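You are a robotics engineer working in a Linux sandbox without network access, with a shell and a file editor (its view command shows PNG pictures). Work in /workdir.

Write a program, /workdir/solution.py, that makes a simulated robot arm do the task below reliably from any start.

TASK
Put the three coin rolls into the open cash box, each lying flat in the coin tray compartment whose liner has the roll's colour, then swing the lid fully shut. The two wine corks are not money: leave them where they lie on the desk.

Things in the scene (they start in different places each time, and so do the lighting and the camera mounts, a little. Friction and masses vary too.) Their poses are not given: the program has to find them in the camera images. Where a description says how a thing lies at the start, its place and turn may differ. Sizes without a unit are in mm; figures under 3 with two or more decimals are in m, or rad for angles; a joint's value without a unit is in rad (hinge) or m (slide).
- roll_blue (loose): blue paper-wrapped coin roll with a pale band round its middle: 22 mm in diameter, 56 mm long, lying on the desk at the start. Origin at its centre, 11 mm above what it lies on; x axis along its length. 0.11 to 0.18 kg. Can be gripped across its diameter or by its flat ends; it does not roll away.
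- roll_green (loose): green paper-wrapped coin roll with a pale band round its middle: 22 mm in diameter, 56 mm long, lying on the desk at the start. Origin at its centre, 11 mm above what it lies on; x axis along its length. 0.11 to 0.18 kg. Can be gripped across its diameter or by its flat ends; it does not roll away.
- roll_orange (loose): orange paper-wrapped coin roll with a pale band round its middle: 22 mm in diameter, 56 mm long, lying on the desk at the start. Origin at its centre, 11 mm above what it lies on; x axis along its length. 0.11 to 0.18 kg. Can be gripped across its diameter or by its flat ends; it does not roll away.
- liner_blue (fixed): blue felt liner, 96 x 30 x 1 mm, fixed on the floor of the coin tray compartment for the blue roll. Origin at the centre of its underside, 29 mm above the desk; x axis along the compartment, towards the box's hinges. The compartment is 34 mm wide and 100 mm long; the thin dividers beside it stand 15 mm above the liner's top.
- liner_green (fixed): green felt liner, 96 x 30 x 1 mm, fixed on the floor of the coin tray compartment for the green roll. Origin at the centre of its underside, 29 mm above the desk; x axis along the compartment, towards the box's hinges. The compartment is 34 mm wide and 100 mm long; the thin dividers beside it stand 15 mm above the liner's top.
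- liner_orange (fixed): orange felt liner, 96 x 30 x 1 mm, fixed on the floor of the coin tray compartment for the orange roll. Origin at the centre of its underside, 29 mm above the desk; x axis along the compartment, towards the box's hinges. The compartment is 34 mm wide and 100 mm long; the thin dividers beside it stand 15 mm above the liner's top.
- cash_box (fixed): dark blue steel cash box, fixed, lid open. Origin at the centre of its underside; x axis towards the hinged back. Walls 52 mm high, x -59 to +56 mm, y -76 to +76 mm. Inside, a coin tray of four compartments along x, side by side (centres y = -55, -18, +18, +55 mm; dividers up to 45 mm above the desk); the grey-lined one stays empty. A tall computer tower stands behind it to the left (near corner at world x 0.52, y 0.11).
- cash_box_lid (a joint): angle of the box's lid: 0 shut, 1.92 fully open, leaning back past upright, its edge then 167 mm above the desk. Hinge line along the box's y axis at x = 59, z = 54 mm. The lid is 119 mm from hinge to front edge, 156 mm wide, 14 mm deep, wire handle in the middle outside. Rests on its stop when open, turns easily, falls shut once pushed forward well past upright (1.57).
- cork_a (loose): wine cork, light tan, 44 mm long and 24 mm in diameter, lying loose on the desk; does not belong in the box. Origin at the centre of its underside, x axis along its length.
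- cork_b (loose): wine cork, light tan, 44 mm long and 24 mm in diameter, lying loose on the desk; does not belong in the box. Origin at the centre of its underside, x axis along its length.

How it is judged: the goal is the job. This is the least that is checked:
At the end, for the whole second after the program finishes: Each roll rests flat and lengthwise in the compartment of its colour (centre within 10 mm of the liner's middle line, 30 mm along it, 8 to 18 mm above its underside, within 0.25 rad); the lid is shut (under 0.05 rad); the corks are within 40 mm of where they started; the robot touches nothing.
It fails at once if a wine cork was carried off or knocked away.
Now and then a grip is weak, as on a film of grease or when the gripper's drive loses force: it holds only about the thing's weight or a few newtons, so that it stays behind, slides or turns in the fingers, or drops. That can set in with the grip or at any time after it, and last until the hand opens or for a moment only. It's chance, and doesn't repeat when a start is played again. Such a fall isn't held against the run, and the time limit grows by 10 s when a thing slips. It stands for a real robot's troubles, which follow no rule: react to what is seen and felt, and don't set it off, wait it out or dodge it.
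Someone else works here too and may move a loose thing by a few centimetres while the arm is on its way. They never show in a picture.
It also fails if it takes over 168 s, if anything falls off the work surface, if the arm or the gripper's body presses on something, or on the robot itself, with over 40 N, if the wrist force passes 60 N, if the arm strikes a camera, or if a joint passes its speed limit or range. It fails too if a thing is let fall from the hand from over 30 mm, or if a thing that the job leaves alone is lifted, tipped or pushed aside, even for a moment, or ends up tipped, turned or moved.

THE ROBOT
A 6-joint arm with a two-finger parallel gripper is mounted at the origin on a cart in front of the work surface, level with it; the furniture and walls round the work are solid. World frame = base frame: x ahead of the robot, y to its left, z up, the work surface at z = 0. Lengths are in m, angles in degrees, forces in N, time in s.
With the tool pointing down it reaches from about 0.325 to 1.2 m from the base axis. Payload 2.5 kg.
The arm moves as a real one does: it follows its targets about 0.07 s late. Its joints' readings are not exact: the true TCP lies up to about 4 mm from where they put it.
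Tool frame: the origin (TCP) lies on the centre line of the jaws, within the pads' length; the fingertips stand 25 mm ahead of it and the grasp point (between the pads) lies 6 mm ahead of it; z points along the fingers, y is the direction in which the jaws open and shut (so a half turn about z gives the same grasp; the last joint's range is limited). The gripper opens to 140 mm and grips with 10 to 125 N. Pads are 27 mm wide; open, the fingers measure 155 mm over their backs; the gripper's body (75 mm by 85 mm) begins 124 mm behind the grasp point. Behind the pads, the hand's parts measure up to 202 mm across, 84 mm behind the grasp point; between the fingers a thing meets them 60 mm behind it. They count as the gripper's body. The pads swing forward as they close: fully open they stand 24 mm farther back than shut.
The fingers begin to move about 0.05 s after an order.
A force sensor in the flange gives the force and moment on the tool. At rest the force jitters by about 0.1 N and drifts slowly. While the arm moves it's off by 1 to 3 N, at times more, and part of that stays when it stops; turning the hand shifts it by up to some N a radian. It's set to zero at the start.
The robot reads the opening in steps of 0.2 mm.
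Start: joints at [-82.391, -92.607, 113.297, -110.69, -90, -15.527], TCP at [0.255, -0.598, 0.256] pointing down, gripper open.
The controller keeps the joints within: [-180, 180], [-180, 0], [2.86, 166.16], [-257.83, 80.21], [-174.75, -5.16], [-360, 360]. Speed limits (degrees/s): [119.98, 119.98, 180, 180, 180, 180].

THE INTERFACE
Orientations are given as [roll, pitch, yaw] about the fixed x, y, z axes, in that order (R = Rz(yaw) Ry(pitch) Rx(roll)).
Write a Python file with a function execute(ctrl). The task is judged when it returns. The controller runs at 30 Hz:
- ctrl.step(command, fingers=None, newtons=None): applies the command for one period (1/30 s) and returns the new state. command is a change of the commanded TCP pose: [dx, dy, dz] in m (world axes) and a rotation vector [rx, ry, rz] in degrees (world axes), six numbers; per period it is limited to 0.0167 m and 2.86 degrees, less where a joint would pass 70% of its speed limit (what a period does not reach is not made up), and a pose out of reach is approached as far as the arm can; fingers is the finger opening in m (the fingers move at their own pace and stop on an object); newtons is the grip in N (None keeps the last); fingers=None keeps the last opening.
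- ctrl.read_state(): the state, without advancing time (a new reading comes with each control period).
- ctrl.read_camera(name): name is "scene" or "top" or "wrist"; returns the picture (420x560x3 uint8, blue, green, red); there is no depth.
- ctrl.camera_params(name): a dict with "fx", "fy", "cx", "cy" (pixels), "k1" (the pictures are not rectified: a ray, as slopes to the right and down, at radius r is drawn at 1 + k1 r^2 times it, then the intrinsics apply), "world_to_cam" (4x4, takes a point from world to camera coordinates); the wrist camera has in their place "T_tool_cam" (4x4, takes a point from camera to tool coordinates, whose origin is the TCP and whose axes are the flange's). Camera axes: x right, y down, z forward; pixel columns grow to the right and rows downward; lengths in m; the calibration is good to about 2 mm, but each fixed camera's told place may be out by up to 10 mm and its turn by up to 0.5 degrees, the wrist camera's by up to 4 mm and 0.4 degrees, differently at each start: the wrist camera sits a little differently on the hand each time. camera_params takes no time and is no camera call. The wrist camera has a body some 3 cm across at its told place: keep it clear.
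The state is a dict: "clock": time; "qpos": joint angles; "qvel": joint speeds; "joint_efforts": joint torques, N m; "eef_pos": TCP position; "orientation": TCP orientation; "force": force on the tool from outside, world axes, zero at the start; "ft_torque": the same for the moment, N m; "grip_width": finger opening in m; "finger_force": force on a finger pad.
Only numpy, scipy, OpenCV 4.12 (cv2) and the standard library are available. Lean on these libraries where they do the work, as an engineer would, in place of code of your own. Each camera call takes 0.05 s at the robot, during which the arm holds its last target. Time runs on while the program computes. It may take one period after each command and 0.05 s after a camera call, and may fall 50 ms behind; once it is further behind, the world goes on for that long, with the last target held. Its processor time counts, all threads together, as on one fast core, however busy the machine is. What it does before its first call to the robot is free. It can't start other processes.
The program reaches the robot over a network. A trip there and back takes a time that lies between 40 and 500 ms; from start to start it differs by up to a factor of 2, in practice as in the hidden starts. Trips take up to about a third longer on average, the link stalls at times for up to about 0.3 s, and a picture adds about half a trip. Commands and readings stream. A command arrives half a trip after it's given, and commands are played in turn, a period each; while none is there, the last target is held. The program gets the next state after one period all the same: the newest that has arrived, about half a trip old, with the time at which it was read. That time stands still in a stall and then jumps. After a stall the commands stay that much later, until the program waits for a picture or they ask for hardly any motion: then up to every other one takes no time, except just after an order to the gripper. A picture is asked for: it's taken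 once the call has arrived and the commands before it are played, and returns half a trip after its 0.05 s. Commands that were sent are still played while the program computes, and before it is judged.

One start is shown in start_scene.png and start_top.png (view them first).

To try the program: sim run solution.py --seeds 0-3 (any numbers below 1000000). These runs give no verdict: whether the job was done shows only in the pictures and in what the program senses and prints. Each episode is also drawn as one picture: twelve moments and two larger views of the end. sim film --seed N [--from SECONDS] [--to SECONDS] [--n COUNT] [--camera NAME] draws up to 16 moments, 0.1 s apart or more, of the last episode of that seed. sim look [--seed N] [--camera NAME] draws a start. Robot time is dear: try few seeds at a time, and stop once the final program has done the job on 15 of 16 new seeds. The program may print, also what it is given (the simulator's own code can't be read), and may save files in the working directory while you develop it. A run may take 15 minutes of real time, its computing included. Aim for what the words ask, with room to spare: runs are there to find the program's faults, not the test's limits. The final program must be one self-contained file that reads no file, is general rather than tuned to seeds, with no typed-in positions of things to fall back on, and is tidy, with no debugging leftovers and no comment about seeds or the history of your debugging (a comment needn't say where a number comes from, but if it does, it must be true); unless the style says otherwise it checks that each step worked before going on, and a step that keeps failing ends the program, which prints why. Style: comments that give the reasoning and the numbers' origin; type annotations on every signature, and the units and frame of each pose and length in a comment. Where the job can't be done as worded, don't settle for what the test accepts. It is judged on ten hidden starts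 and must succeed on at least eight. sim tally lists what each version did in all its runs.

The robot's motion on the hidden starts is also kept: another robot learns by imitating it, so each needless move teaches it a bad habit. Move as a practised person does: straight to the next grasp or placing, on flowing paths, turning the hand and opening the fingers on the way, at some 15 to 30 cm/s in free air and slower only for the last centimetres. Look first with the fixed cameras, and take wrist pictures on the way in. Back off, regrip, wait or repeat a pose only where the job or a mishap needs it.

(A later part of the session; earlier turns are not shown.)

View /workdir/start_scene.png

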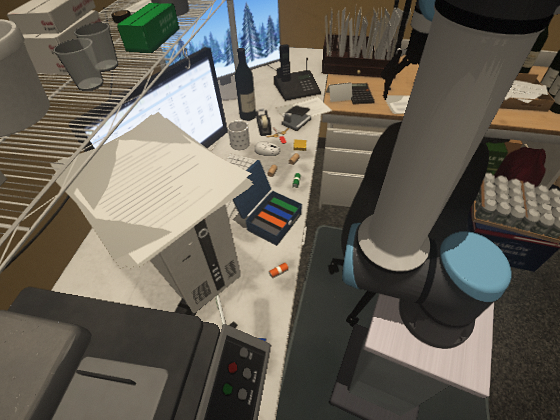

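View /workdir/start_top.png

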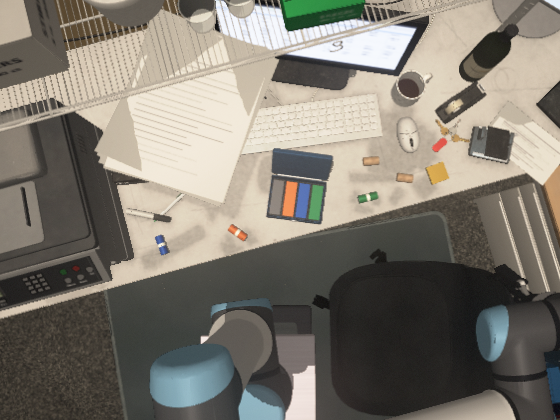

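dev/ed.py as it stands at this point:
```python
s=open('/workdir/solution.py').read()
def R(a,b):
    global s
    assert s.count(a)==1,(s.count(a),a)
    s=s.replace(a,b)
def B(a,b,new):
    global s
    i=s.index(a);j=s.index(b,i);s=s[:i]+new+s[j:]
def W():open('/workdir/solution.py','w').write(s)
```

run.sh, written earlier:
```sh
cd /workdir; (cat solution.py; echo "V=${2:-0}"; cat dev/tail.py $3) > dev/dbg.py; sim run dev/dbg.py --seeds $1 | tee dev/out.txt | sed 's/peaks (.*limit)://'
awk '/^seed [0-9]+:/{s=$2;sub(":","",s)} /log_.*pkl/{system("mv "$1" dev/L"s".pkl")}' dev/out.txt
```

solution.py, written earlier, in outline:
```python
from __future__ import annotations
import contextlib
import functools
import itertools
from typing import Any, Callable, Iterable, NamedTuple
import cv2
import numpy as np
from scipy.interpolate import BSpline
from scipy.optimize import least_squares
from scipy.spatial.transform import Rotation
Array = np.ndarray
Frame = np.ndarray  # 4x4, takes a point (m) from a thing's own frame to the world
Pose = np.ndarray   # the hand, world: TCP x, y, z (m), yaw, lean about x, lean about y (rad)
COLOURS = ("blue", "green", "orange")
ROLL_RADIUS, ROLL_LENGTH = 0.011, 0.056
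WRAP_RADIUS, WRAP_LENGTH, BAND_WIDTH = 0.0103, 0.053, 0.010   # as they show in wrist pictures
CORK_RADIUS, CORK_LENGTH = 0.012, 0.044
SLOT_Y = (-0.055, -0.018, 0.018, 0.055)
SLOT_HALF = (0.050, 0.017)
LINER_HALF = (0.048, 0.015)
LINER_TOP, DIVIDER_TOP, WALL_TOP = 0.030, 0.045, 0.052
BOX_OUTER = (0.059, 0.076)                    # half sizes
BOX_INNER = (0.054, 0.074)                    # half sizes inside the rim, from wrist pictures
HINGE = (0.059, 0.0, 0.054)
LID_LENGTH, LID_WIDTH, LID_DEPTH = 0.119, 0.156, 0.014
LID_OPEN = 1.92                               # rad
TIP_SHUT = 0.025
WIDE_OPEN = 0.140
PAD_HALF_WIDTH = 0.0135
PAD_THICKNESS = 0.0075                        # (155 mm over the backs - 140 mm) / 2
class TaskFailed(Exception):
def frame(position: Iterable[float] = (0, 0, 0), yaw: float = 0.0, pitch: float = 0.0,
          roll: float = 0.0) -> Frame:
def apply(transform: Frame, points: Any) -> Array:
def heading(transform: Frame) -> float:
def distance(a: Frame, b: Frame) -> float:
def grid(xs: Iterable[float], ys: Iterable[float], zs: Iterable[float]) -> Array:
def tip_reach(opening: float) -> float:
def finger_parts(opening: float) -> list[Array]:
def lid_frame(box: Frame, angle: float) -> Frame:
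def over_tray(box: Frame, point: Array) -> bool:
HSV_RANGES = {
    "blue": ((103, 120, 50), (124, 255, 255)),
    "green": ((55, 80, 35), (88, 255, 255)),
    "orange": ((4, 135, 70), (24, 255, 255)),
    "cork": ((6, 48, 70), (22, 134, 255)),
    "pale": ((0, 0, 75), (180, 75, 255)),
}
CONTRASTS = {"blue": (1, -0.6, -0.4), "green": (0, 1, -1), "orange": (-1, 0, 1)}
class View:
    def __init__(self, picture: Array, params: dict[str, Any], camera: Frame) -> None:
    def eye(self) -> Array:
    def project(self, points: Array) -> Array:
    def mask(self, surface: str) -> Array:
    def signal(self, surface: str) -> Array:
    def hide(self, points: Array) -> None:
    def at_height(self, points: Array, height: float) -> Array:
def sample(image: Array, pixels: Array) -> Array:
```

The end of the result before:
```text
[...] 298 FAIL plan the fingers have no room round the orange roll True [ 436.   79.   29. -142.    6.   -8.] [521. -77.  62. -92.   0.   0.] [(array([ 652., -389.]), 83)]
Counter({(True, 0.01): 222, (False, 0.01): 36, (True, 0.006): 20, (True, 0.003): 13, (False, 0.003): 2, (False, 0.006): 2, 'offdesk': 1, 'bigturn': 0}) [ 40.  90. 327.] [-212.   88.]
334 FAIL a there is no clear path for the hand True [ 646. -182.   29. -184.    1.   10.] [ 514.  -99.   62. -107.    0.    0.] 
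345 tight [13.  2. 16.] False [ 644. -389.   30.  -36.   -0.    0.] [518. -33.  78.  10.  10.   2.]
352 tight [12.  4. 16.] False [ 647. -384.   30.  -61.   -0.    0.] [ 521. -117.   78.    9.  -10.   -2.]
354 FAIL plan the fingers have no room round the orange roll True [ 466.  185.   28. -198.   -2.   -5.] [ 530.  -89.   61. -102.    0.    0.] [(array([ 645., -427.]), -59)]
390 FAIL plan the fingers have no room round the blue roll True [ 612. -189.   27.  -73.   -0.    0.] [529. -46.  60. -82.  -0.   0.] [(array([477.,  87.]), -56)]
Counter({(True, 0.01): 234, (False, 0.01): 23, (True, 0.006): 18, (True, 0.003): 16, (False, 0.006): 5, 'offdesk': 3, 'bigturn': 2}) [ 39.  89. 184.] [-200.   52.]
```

```bash
cd /workdir/dev; python3 - <<'E'
from ed import *
B("        height, lean, bow, first, second","        controls = np.array([[start]",'''        height, lean, bow, swing, first, second = np.array([
            (height, lean, *aside, *shares) for height, lean, aside, shares in itertools.product(
                (0.085, 0.105, 0.13, 0.17, 0.225),                # TCP z, m
                np.radians((0, 8, 16, 24)),
                ((0, 0), (0.03, 0), (0.07, 0), (0.12, 0), (0.03, 0.05), (0.07, 0.07)),   # -x, -y; m
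                ((0.3, 0.7), (0.5, 1.0), (0.0, 0.5)))]).T         # where along the way they act
''')
R("            controls[:, index, 5] -= lean","            controls[:, index, 1] -= swing\n            controls[:, index, 5] -= lean")
R("""An arc may rise, lean the wrist towards the robot or bow towards it. With a
        load, height and bowing cost extra: a roll that slips should land softly, on the desk.""","""An arc may rise, lean the wrist towards the robot, bow towards it, or swing right
        round the lid. With a load, height and bowing cost extra: a roll that slips
        should land softly, and on the desk.""")
W()
E
export OPENBLAS_NUM_THREADS=1; for k in 192 253 289 334; do python3 mc.py $k $((k+1)); done
cat > ov.py <<'E'
import sys;sys.path.insert(0,'/workdir')
from solution import *
import pickle
t=[]
for s,i in((2,5),(1,1),(5,8),(2,2),(1,8),(3,1)):
    d=pickle.load(open(f'L{s}.pkl','rb'))['pics'][i];st=d['s'];T=frame(st['eef_pos'],*np.radians(st['orientation'])[::-1])
    v=View(d['im'],d['p'],T@frame(np.median(d['job'][4] or [[0,.0036,.003]],0))@d['p']['T_tool_cam']);im=d['im'].copy()
    for b in FURNITURE[:1]+FURNITURE[2:3]+FURNITURE[4:]:
        z=b.high[2]*.6 if b.high[2]<.1 else 0
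        for P in(grid(np.linspace(0,b.high[0],40),(0,b.high[1]),[z]),grid((0,b.high[0]),np.linspace(0,b.high[1],40),[z])):
            for u in v.project(apply(b.place,P)):cv2.circle(im,tuple(u.astype(int).tolist()),1,(255,0,255),-1)
    t.append(im)
cv2.imwrite('a.png',np.vstack([np.hstack(t[:3]),np.hstack(t[3:])]))
E
python3 ov.py
```

View /workdir/dev/a.png

```text
192 tight [ 3.  9. 10.] True [ 600. -224.   31. -184.    1.   20.] [ 545.  -10.   64. -109.    5.   -2.]
Counter({(True, 0.01): 3, 'offdesk': 0, 'bigturn': 0}) [ 39. 254. 308.] [-184.  -58.]
253 tight [2. 3. 8.] True [ 644. -188.   29. -159.   -4.    9.] [ 526.   -6.   62. -106.    5.   -1.]
Counter({(True, 0.01): 3, 'offdesk': 0, 'bigturn': 0}) [ 46. 276. 334.] [-159.  -49.]
289 tight [ 8. 10.  2.] True [ 655. -233.   30.  -36.    9.   12.] [537. -97.  63. -98.  -0.   0.]
Counter({(True, 0.01): 2, (True, 0.003): 1, 'offdesk': 0, 'bigturn': 0}) [ 37. 100. 116.] [-169.  -18.]
334 FAIL a there is no clear path for the hand True [ 646. -182.   29. -184.    1.   10.] [ 514.  -99.   62. -107.    0.    0.] 
Counter({(True, 0.01): 1, 'offdesk': 0, 'bigturn': 0}) [72. 72. 72.] [-107.  -50.]
```

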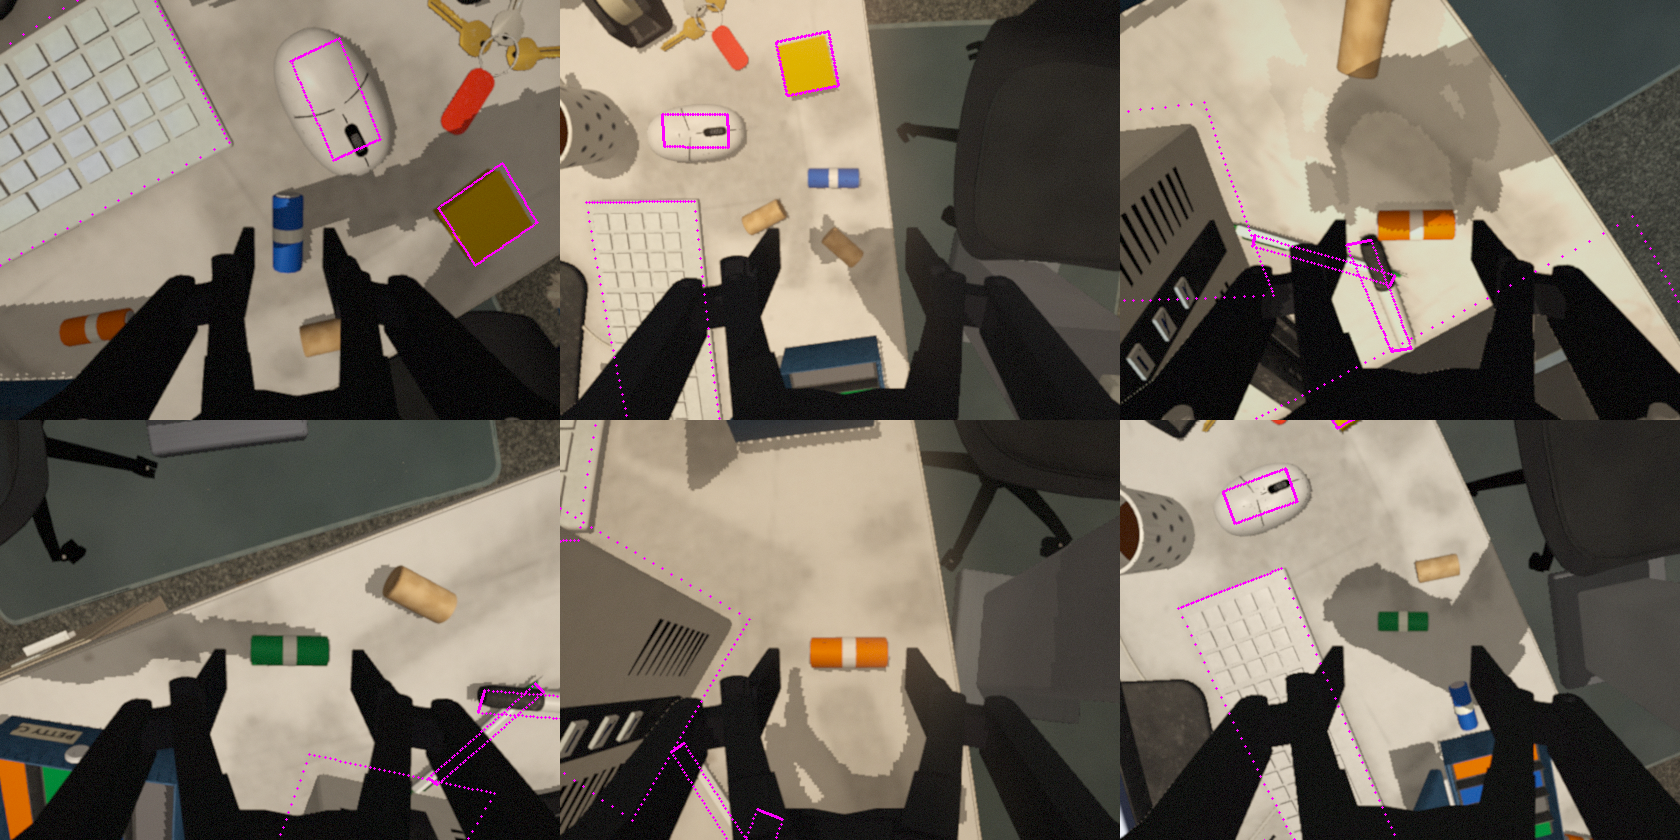

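```bash
cd /workdir/dev; python3 - <<'E'
from ed import *
R("(0.03, 0.05), (0.07, 0.07)","(0, 0.07), (0.05, 0.07)")
R("fixture(0.680, -0.454, 5, 0.070, 0.034, 0.021, slack=0.019)","fixture(0.689, -0.442, 5, 0.052, 0.010, 0.013, slack=0.029)")
R("fixture(0.473, 0.245, -12.5, 0.019, 0.130,","fixture(0.470, 0.243, -12.5, 0.019, 0.135,");R("fixture(0.712,","fixture(0.710,")
R("the rest is measured in the fixed cameras' pictures, to about a centimetre.","the rest is measured in the cameras' pictures, to within about a centimetre.")
W()
E
export OPENBLAS_NUM_THREADS=1; for k in 192 253 289 334 108 298 354 169; do python3 mc.py $k $((k+1))|grep -v Counter; done; bash run.sh 5-12 | grep -v "lies in its\|log_\|drawn"; sim tally | tail -2
```

```text
192 FAIL a there is no clear path for the hand True [ 600. -224.   31. -184.    1.   20.] [ 545.  -10.   64. -109.    5.   -2.] 
253 FAIL a there is no clear path for the hand True [ 644. -188.   29. -159.   -4.    9.] [ 526.   -6.   62. -106.    5.   -1.] 
289 tight [8. 7. 2.] False [ 648. -235.   32. -126.   12.   -9.] [ 532.  -96.   77. -188.   -2.  -15.]
334 FAIL a there is no clear path for the hand True [ 646. -182.   29. -184.    1.   10.] [ 514.  -99.   62. -107.    0.    0.] 
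108 tight [15.  4.  4.] False [ 661. -388.   31.  -28.    2.    4.] [542. -41.  76. -15.   1.   5.]
298 tight [16. 11.  3.] False [ 652. -389.   30.  -96.    0.    0.] [ 524.   -8.   78. -182.   10.   -0.]
354 FAIL plan the fingers have no room round the orange roll True [ 466.  185.   28. -198.   -2.   -5.] [ 530.  -89.   61. -102.    0.    0.] [(array([ 645., -427.]), -59)]
seed 5: ran (28.79 s, 0.38 s of it while the program computed)
   {'wrist_N': 5.0, 'joint_speed': 0.42}
  printed:
    9.3 look ['green(-4.3 -0.0 41.9 y0.1 p-0.0)'] 2 [-4.8 -0.2  1.3]
    15.9 look ['blue(-4.5 -0.1 40.4 y0.1 p0.3)'] 2 [-4.8 -0.2  1.4]
    15.9 plan orange False 0 0.006 10
    18.6 plan orange False 0 0.01 10
    23.8 look ['orange(-3.4 6.4 40.8 y-2.8 p1.7)'] 2 [-5.3 -0.2  3.8]
    27.4 settled_lid_angle 0.013412380110365937
    the lid is shut
seed 6: ran (29.52 s, 0.38 s of it while the program computed)
   {'wrist_N': 26.2, 'joint_speed': 0.34}
  printed:
    9.4 look ['orange(-4.4 -0.3 41.3 y-0.0 p0.4)'] 3 [-1.6 -0.3  6. ]
    16.4 look ['green(-4.4 -0.8 42.0 y0.1 p0.2)'] 3 [-1.6 -0.3  6.1]
    24.6 look ['blue(-4.4 -0.2 41.1 y-0.1 p0.3)'] 3 [-1.6 -0.3  6. ]
    28.1 settled_lid_angle -0.0006601866490004068
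    the lid is shut
seed 7: ran (30.37 s, 0.32 s of it while the program computed)
   {'wrist_N': 24.53, 'joint_speed': 0.37}
  printed:
    9.2 look ['green(-4.4 -0.7 42.1 y-0.1 p0.2)'] 2 [-1.5  1.7  3.6]
    16.7 look ['orange(-4.4 -2.0 41.0 y-0.0 p0.0)'] 2 [-1.6  1.7  4.3]
    25.2 look ['blue(-4.3 -0.3 41.3 y0.3 p0.2)'] 2 [-1.5  1.7  3.5]
    29.0 settled_lid_angle 0.004086783703285929
    the lid is shut
seed 8: ran (38.31 s, 0.37 s of it while the program computed)
   {'wrist_N': 27.27, 'joint_speed': 0.36}; upsets: ['roll_blue was moved 16 mm at 11.0 s']
  printed:
    9.7 look ['orange(-4.2 0.0 40.9 y-0.3 p0.2)'] 2 [-0.9  1.9  4. ]
    18.7 look ['blue(-4.3 0.8 41.1 y-0.1 p0.1)'] 2 [-0.9  1.8  3.7]
    the green roll slipped out of the fingers
    24.6 look [] 2 [-0.9  1.9  4.2]
    26.5 search None
    33.2 look ['green(-4.2 -0.7 41.9 y0.4 p0.2)'] 2 [-0.9  1.8  3.8]
    36.9 settled_lid_angle 0.024150500196702968
    the lid is shut
seed 9: ran (29.91 s, 0.3 s of it while the program computed)
   {'wrist_N': 28.06, 'joint_speed': 0.43}; upsets: ['roll_blue was moved 22 mm at 7.2 s']
  printed:
    9.1 look ['green(-4.4 0.3 41.1 y-0.7 p-0.0)'] 2 [-2.3 -0.9  3.1]
    17.9 look ['blue(-4.4 1.2 41.0 y0.1 p0.4)'] 2 [-2.3 -0.9  3.3]
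    25.0 look ['orange(-4.2 0.3 41.1 y-0.4 p0.5)'] 2 [-2.2 -0.8  2. ]
    28.5 settled_lid_angle 0.0029656121898060423
    the lid is shut
seed 10: ran (28.97 s, 0.42 s of it while the program computed)
   {'wrist_N': 24.99, 'joint_speed': 0.38}
  printed:
    10.0 look ['green(-4.5 -0.4 42.3 y0.6 p0.0)'] 2 [0.1 3.5 1.1]
    17.2 look ['blue(-4.4 -1.6 41.3 y-0.1 p0.3)'] 2 [0.1 3.5 1.1]
    24.0 look ['orange(-4.4 -0.3 41.1 y-0.2 p0.5)'] 2 [0.3 3.5 0.3]
    27.6 settled_lid_angle -0.006422423249034785
    the lid is shut
seed 11: ran (32.5 s, 0.37 s of it while the program computed)
   {'wrist_N': 23.81, 'joint_speed': 0.41}
  printed:
    10.4 look ['blue(-4.1 -0.8 41.3 y0.0 p0.0)'] 3 [ 1.1 -0.9  1.5]
    17.6 look ['green(-4.3 -0.8 43.2 y0.3 p-0.1)'] 3 [ 1.  -0.8  1.9]
    26.5 look ['orange(-4.3 0.2 41.5 y0.4 p-0.1)'] 3 [ 1.1 -0.8  1.6]
    31.1 settled_lid_angle 0.11162464085653316
    stopped: something holds the lid 0.11 rad ajar
seed 12: ran (30.22 s, 0.42 s of it while the program computed)
   {'wrist_N': 24.99, 'joint_speed': 0.44}
  printed:
    9.6 look ['green(-4.5 0.0 42.3 y-0.0 p-0.1)'] 3 [-3.2  1.3  5.3]
    17.3 look ['orange(-4.2 -0.6 41.3 y0.4 p0.8)'] 3 [-3.1  1.4  5.4]
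    25.3 look ['blue(-4.5 -0.6 41.1 y-0.0 p0.3)'] 3 [-3.1  1.4  5.3]
    28.8 settled_lid_angle 0.016389488949440017
    the lid is shut
8 run
version 5, dev/dbg.py: 8 runs, on seeds 5-12; peak wrist force 28 N, highest fall 2 mm, largest shift of a thing to be left alone 0 mm
The program as it stands hasn't run.
```

```bash
cd /workdir/dev; cat > fo.py <<'E'
import sys;sys.path.insert(0,'/workdir')
from solution import *
import pickle
np.set_printoptions(precision=0,suppress=True)
for s in sys.argv[1:]:
    L=pickle.load(open(f'L{s}.pkl','rb'));S=[x[2] for x in L['st']];F=np.array([x['force'] for x in S]);box=[d for d in L['pics'] if 'job' in d][-1]['job'][0]
    d=np.linalg.norm(F[2:]-F[:-2],axis=1);print('seed',s,'max',np.linalg.norm(F,axis=1).max().round())
    for i in np.where(d>6)[0]:
        st=S[i+2];T=frame(st['eef_pos'],*np.radians(st['orientation'])[::-1]);print('  %.2f'%st['clock'],F[i+2],apply(np.linalg.inv(box)@T,[0,0,.025])*1e3,round(st['grip_width'],3))
E
python3 fo.py 6 9 10; python3 - <<'E'
import sys;sys.path.insert(0,'/workdir')
from solution import *
import pickle
t=[]
for s in range(5,13):
    d=pickle.load(open(f'L{s}.pkl','rb'))['pics'][-1];v=View(d['im'],d['p'],np.linalg.inv(d['p']['world_to_cam']));b=d['job'][0];u=v.project(b[:3,3]+[0,0,.05]).astype(int)
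    im=cv2.resize(d['im'][u[1]-45:u[1]+35,u[0]-40:u[0]+40],None,fx=5,fy=5,interpolation=cv2.INTER_CUBIC)
    for q in v.project(apply(lid_frame(b,0),grid((-.099,-.02),[-.078],[.014]))):cv2.circle(im,tuple(((q-u+[40.5,45.5])*5).astype(int).tolist()),2,(0,0,255),-1)
    t.append(im)
cv2.imwrite('a.png',np.vstack([np.hstack(t[:4]),np.hstack(t[4:])]))
E
cd ..; sim film --seed 9 --from 26.4 --to 28.2 --n 12 --camera scene
```

View /workdir/dev/a.png

```text
seed 6 max 27.0
  3.85 [ 3. -6. -6.] [  81. -237.  118.] 0.076
  3.92 [ 3. -6.  1.] [  82. -237.  104.] 0.076
  12.87 [-0. -5.  7.] [  32. -164.    2.] 0.056
  12.93 [ 3. -9.  1.] [  32. -164.    2.] 0.055
  26.27 [ 5. -3.  3.] [147. -55. 162.] 0.002
  26.53 [ 7. -2.  7.] [121. -55. 144.] 0.002
  26.56 [ 6. -2.  6.] [118. -55. 144.] 0.002
  26.70 [ 7. -1. 14.] [ 98. -55. 145.] 0.002
  26.73 [ 7.  1. 15.] [ 94. -55. 146.] 0.002
  26.79 [ 6.  2. 22.] [ 87. -55. 147.] 0.002
  26.97 [ 5. -2.  4.] [ 63. -56. 147.] 0.002
  26.99 [ 4. -2.  2.] [ 58. -55. 146.] 0.002
seed 9 max 29.0
  0.87 [ 4.  4. -1.] [-318. -463.  228.] 0.076
  0.94 [-2. -3.  0.] [-310. -456.  227.] 0.076
  21.23 [-4.  4. 13.] [  61. -207.    2.] 0.055
  21.29 [-0.  3.  2.] [  61. -207.    2.] 0.055
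  26.88 [4. 0. 5.] [122. -55. 144.] 0.002
  26.90 [ 3. -0.  5.] [120. -55. 144.] 0.002
  27.04 [ 4.  0. 13.] [100. -55. 145.] 0.002
  27.07 [ 4.  2. 15.] [ 96. -55. 146.] 0.002
  27.10 [ 4.  4. 18.] [ 93. -55. 146.] 0.002
  27.15 [ 1.  5. 22.] [ 86. -56. 147.] 0.002
  27.18 [ 1.  5. 24.] [ 83. -56. 147.] 0.002
  27.32 [ 1. -2.  5.] [ 63. -56. 147.] 0.002
  27.35 [ 1. -1.  1.] [ 58. -56. 145.] 0.002
seed 10 max 25.0
  1.20 [-4. -3.  0.] [ -87. -514.  221.] 0.076
  5.42 [-1. -2. 14.] [ 130. -325.    2.] 0.055
  5.50 [ 1. -3.  1.] [ 130. -325.    2.] 0.055
  25.84 [5. 1. 4.] [122. -55. 144.] 0.002
  26.01 [ 5.  0. 12.] [ 99. -55. 145.] 0.002
  26.04 [ 5.  3. 13.] [ 95. -55. 146.] 0.002
  26.08 [ 6.  3. 17.] [ 90. -55. 146.] 0.002
  26.42 [ 1.  1. -0.] [ 42. -55. 142.] 0.002
  26.45 [-2.  2. -1.] [ 39. -55. 141.] 0.002
picture: /workdir/pics/part_0_9.png
```

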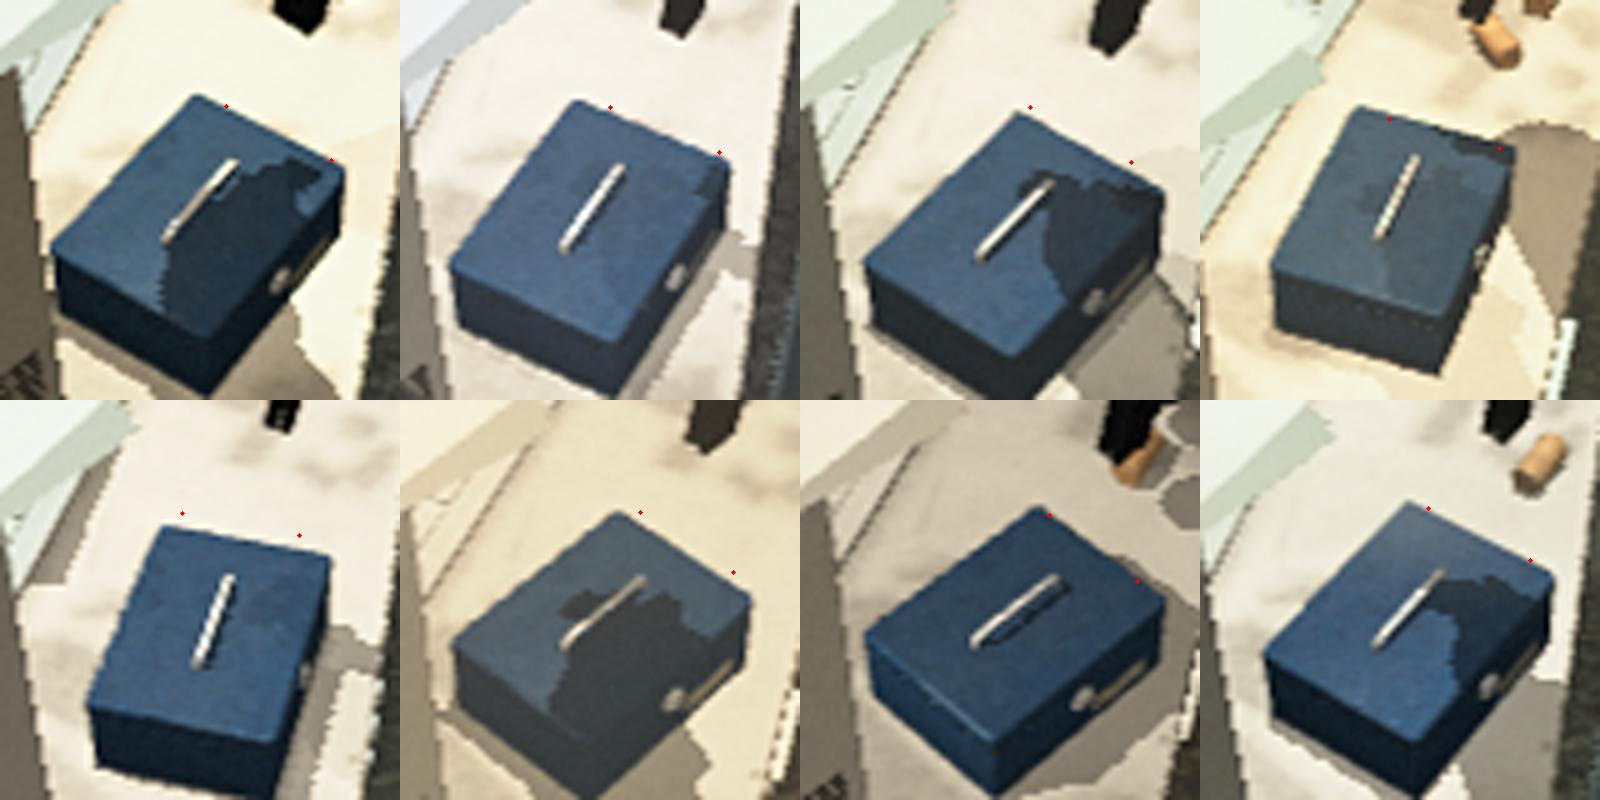

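```bash
cd /workdir/dev; python3 - <<'E'
from ed import *
R("(0, 0.07), (0.05, 0.07)","(0.03, 0.06), (0.03, 0.13)")
B("    # The open lid's edge spans","    return over, push",'''    # The open lid's edge spans x = 100 to 113 mm at z = 167 to 161 mm.
    over = curve([at(0.03, 0.16), at(0.06, 0.195), at(0.15, 0.195), at(0.15, 0.16)], 16)
    # A finger that slid on that edge as it rises could wedge it, so the tips follow its arc,
    # 14 mm behind and 20 mm below it, to 35 degrees past upright. They rise while the lid falls.
    arc = [at(HINGE[0] + 0.014 - LID_LENGTH * np.cos(angle), HINGE[2] - 0.020 + LID_LENGTH * np.sin(angle))
           for angle in np.radians(np.linspace(125, 55, 8))]
    push = curve([over[-1], at(0.15, 0.135), *arc, at(-0.02, 0.135), at(-0.03, 0.20)])
''')
R('''        return cv2.transform(self.picture.astype(np.float32), np.array([CONTRASTS[surface]], float))
''','''        signal = cv2.transform(self.picture.astype(np.float32), np.array([CONTRASTS[surface]], float))
        # Capped, the desk looks much the same in shadow as in the light.
        return np.clip(signal, 0, 100) if surface == "desk" else signal
''')
R('"orange": (-1, 0, 1)}','"orange": (-1, 0, 1), "desk": (-1, 0, 2)}')
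R('''(180, 75, 255)),
''','''(180, 75, 255)),
    "desk": ((0, 0, 50), (180, 75, 255)),
''')
R('Edge("pale", apply(lid_frame','Edge("desk", apply(lid_frame')
W()
E
export OPENBLAS_NUM_THREADS=1; for k in 0 1 2 3; do python3 mc.py $((k*100)) $((k*100+100)) > mc$k.txt & done; wait; cat mc?.txt | grep -vE "tight \[ ?[0-9]+\. +([5-9]|[0-9][0-9])\. +[234]\.\]"
python3 - <<'E'
import sys;sys.path.insert(0,'/workdir')
from solution import *
import pickle
for s in range(0,13):
    P=pickle.load(open(f'L{s}.pkl','rb'))['pics'];d=P[-1];v=View(d['im'],d['p'],np.linalg.inv(d['p']['world_to_cam']));o=[]
    for i,e in enumerate(P):
        if e['n']=='wrist' and 'job' in e:
            st=e['s'];T=frame(st['eef_pos'],*np.radians(st['orientation'])[::-1]);w=View(e['im'],e['p'],T@e['p']['T_tool_cam'])
            o+=[(i,(c[:2,3]*1e3).round().tolist(),round(l*1e3),round(b*1e3)) for c,l,b in DeskMap(w,.011).patches('cork') if all(distance(c,k)>.025 for k in e['job'][3]) and not over_tray(e['job'][0],c[:3,3]) and c[1,3]>-.47]
    print(s,lid_angle(v,d['job'][0]),o)
E
```

```text
18 FAIL plan the fingers have no room round the orange roll True [441. 178.  27. -76.  -0.   0.] [525.   2.  60. -99.  10.  -2.] [(array([ 652., -433.]), 43)]
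50 FAIL plan the fingers have no room round the green roll True [ 573. -335.   27.  -53.   -0.    0.] [532. -21.  60. -89.   5.   0.] [(array([ 644., -436.]), 18)]
73 FAIL plan the fingers have no room round the green roll True [ 388.  232.   27. -149.    0.    0.] [ 512. -147.   60.  -99.    0.    0.] [(array([ 651., -436.]), -63)]
81 tight [17.  1.  7.] True [ 657. -431.   27.  -15.   -0.    0.] [ 523. -121.   60.  -76.   -0.    0.]
86 FAIL plan the fingers have no room round the blue roll True [ 424.   98.   28. -154.    2.   -4.] [522. -52.  61. -87.   0.   0.] [(array([ 654., -435.]), -46)]
92 FAIL plan the fingers have no room round the blue roll True [435. 124.  29. -97. -10.   1.] [527. -99.  62. -96.   0.   0.] [(array([484., 214.]), 9)]
98 FAIL plan the fingers have no room round the blue roll True [ 553. -192.   27. -120.    0.    0.] [ 523.  -87.   60. -106.    0.    0.] [(array([ 644., -430.]), 7)]
Counter({(True, 0.01): 234, (False, 0.01): 23, (True, 0.006): 20, (True, 0.003): 15, 'offdesk': 2, (False, 0.006): 1, (False, 0.003): 1, 'bigturn': 0}) [ 38.  84. 242.] [-213.   40.]
108 tight [15.  4.  4.] False [ 661. -388.   31.  -28.    2.    4.] [542. -41.  76. -15.   1.   5.]
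183 FAIL plan the fingers have no room round the green roll True [420. 253.  27. -12.  -0.   0.] [545. -85.  60. -84.  -0.   0.] [(array([ 644., -429.]), -22)]
192 FAIL a there is no clear path for the hand True [ 600. -224.   31. -184.    1.   20.] [ 545.  -10.   64. -109.    5.   -2.] 
Counter({(True, 0.01): 229, (False, 0.01): 26, (True, 0.006): 20, (True, 0.003): 20, 'bigturn': 2, (False, 0.006): 2, 'offdesk': 1}) [ 39.  93. 185.] [-239.  145.]
204 FAIL plan the fingers have no room round the green roll True [ 583. -278.   27.  -59.   -0.    0.] [519.  12.  60. -87.  10.   1.] [(array([ 648., -405.]), -60)]
251 FAIL plan the fingers have no room round the green roll True [387. 261.  27. -34.  -0.   0.] [ 513.  -85.   60. -101.    0.    0.] [(array([ 658., -420.]), 28)]
253 FAIL a there is no clear path for the hand True [ 644. -188.   29. -159.   -4.    9.] [ 526.   -6.   62. -106.    5.   -1.] 
276 FAIL plan the fingers have no room round the orange roll False [ 430.  258.   30. -165.    0.    0.] [ 536. -100.   75. -188.    0.   -0.] [(array([ 643., -431.]), 36)]
290 FAIL plan the fingers have no room round the orange roll True [ 470.  176.   28. -200.   -2.   -5.] [ 515. -121.   61.  -96.    0.    0.] [(array([ 645., -430.]), -40)]
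Counter({(True, 0.01): 220, (False, 0.01): 36, (True, 0.006): 20, (True, 0.003): 15, (False, 0.003): 3, 'offdesk': 0, 'bigturn': 0}) [ 39.  89. 355.] [-212.   88.]
334 FAIL a there is no clear path for the hand True [ 646. -182.   29. -184.    1.   10.] [ 514.  -99.   62. -107.    0.    0.] 
354 FAIL plan the fingers have no room round the orange roll True [ 466.  185.   28. -198.   -2.   -5.] [ 530.  -89.   61. -102.    0.    0.] [(array([ 645., -427.]), -59)]
390 FAIL plan the fingers have no room round the blue roll True [ 612. -189.   27.  -73.   -0.    0.] [529. -46.  60. -82.  -0.   0.] [(array([477.,  87.]), -56)]
Counter({(True, 0.01): 233, (True, 0.003): 20, (True, 0.006): 20, (False, 0.01): 18, (False, 0.006): 5, 'offdesk': 1, 'bigturn': 1}) [ 39.  85. 175.] [-200.   49.]
0 0.023811188846652186 []
1 0.006039472943400987 []
2 0.02414812309378396 [(9, [491.0, -380.0], 21, 15)]
3 0.026324453502426494 []
4 0.013874806162854228 []
5 0.019285983795600103 []
6 0.017053411890602298 []
7 -0.008339090658826856 []
8 0.015018880933932673 []
9 0.009200550963154237 []
10 -0.007329202948273043 []
11 0.048237866370227374 []
12 0.024438842047402494 []
```

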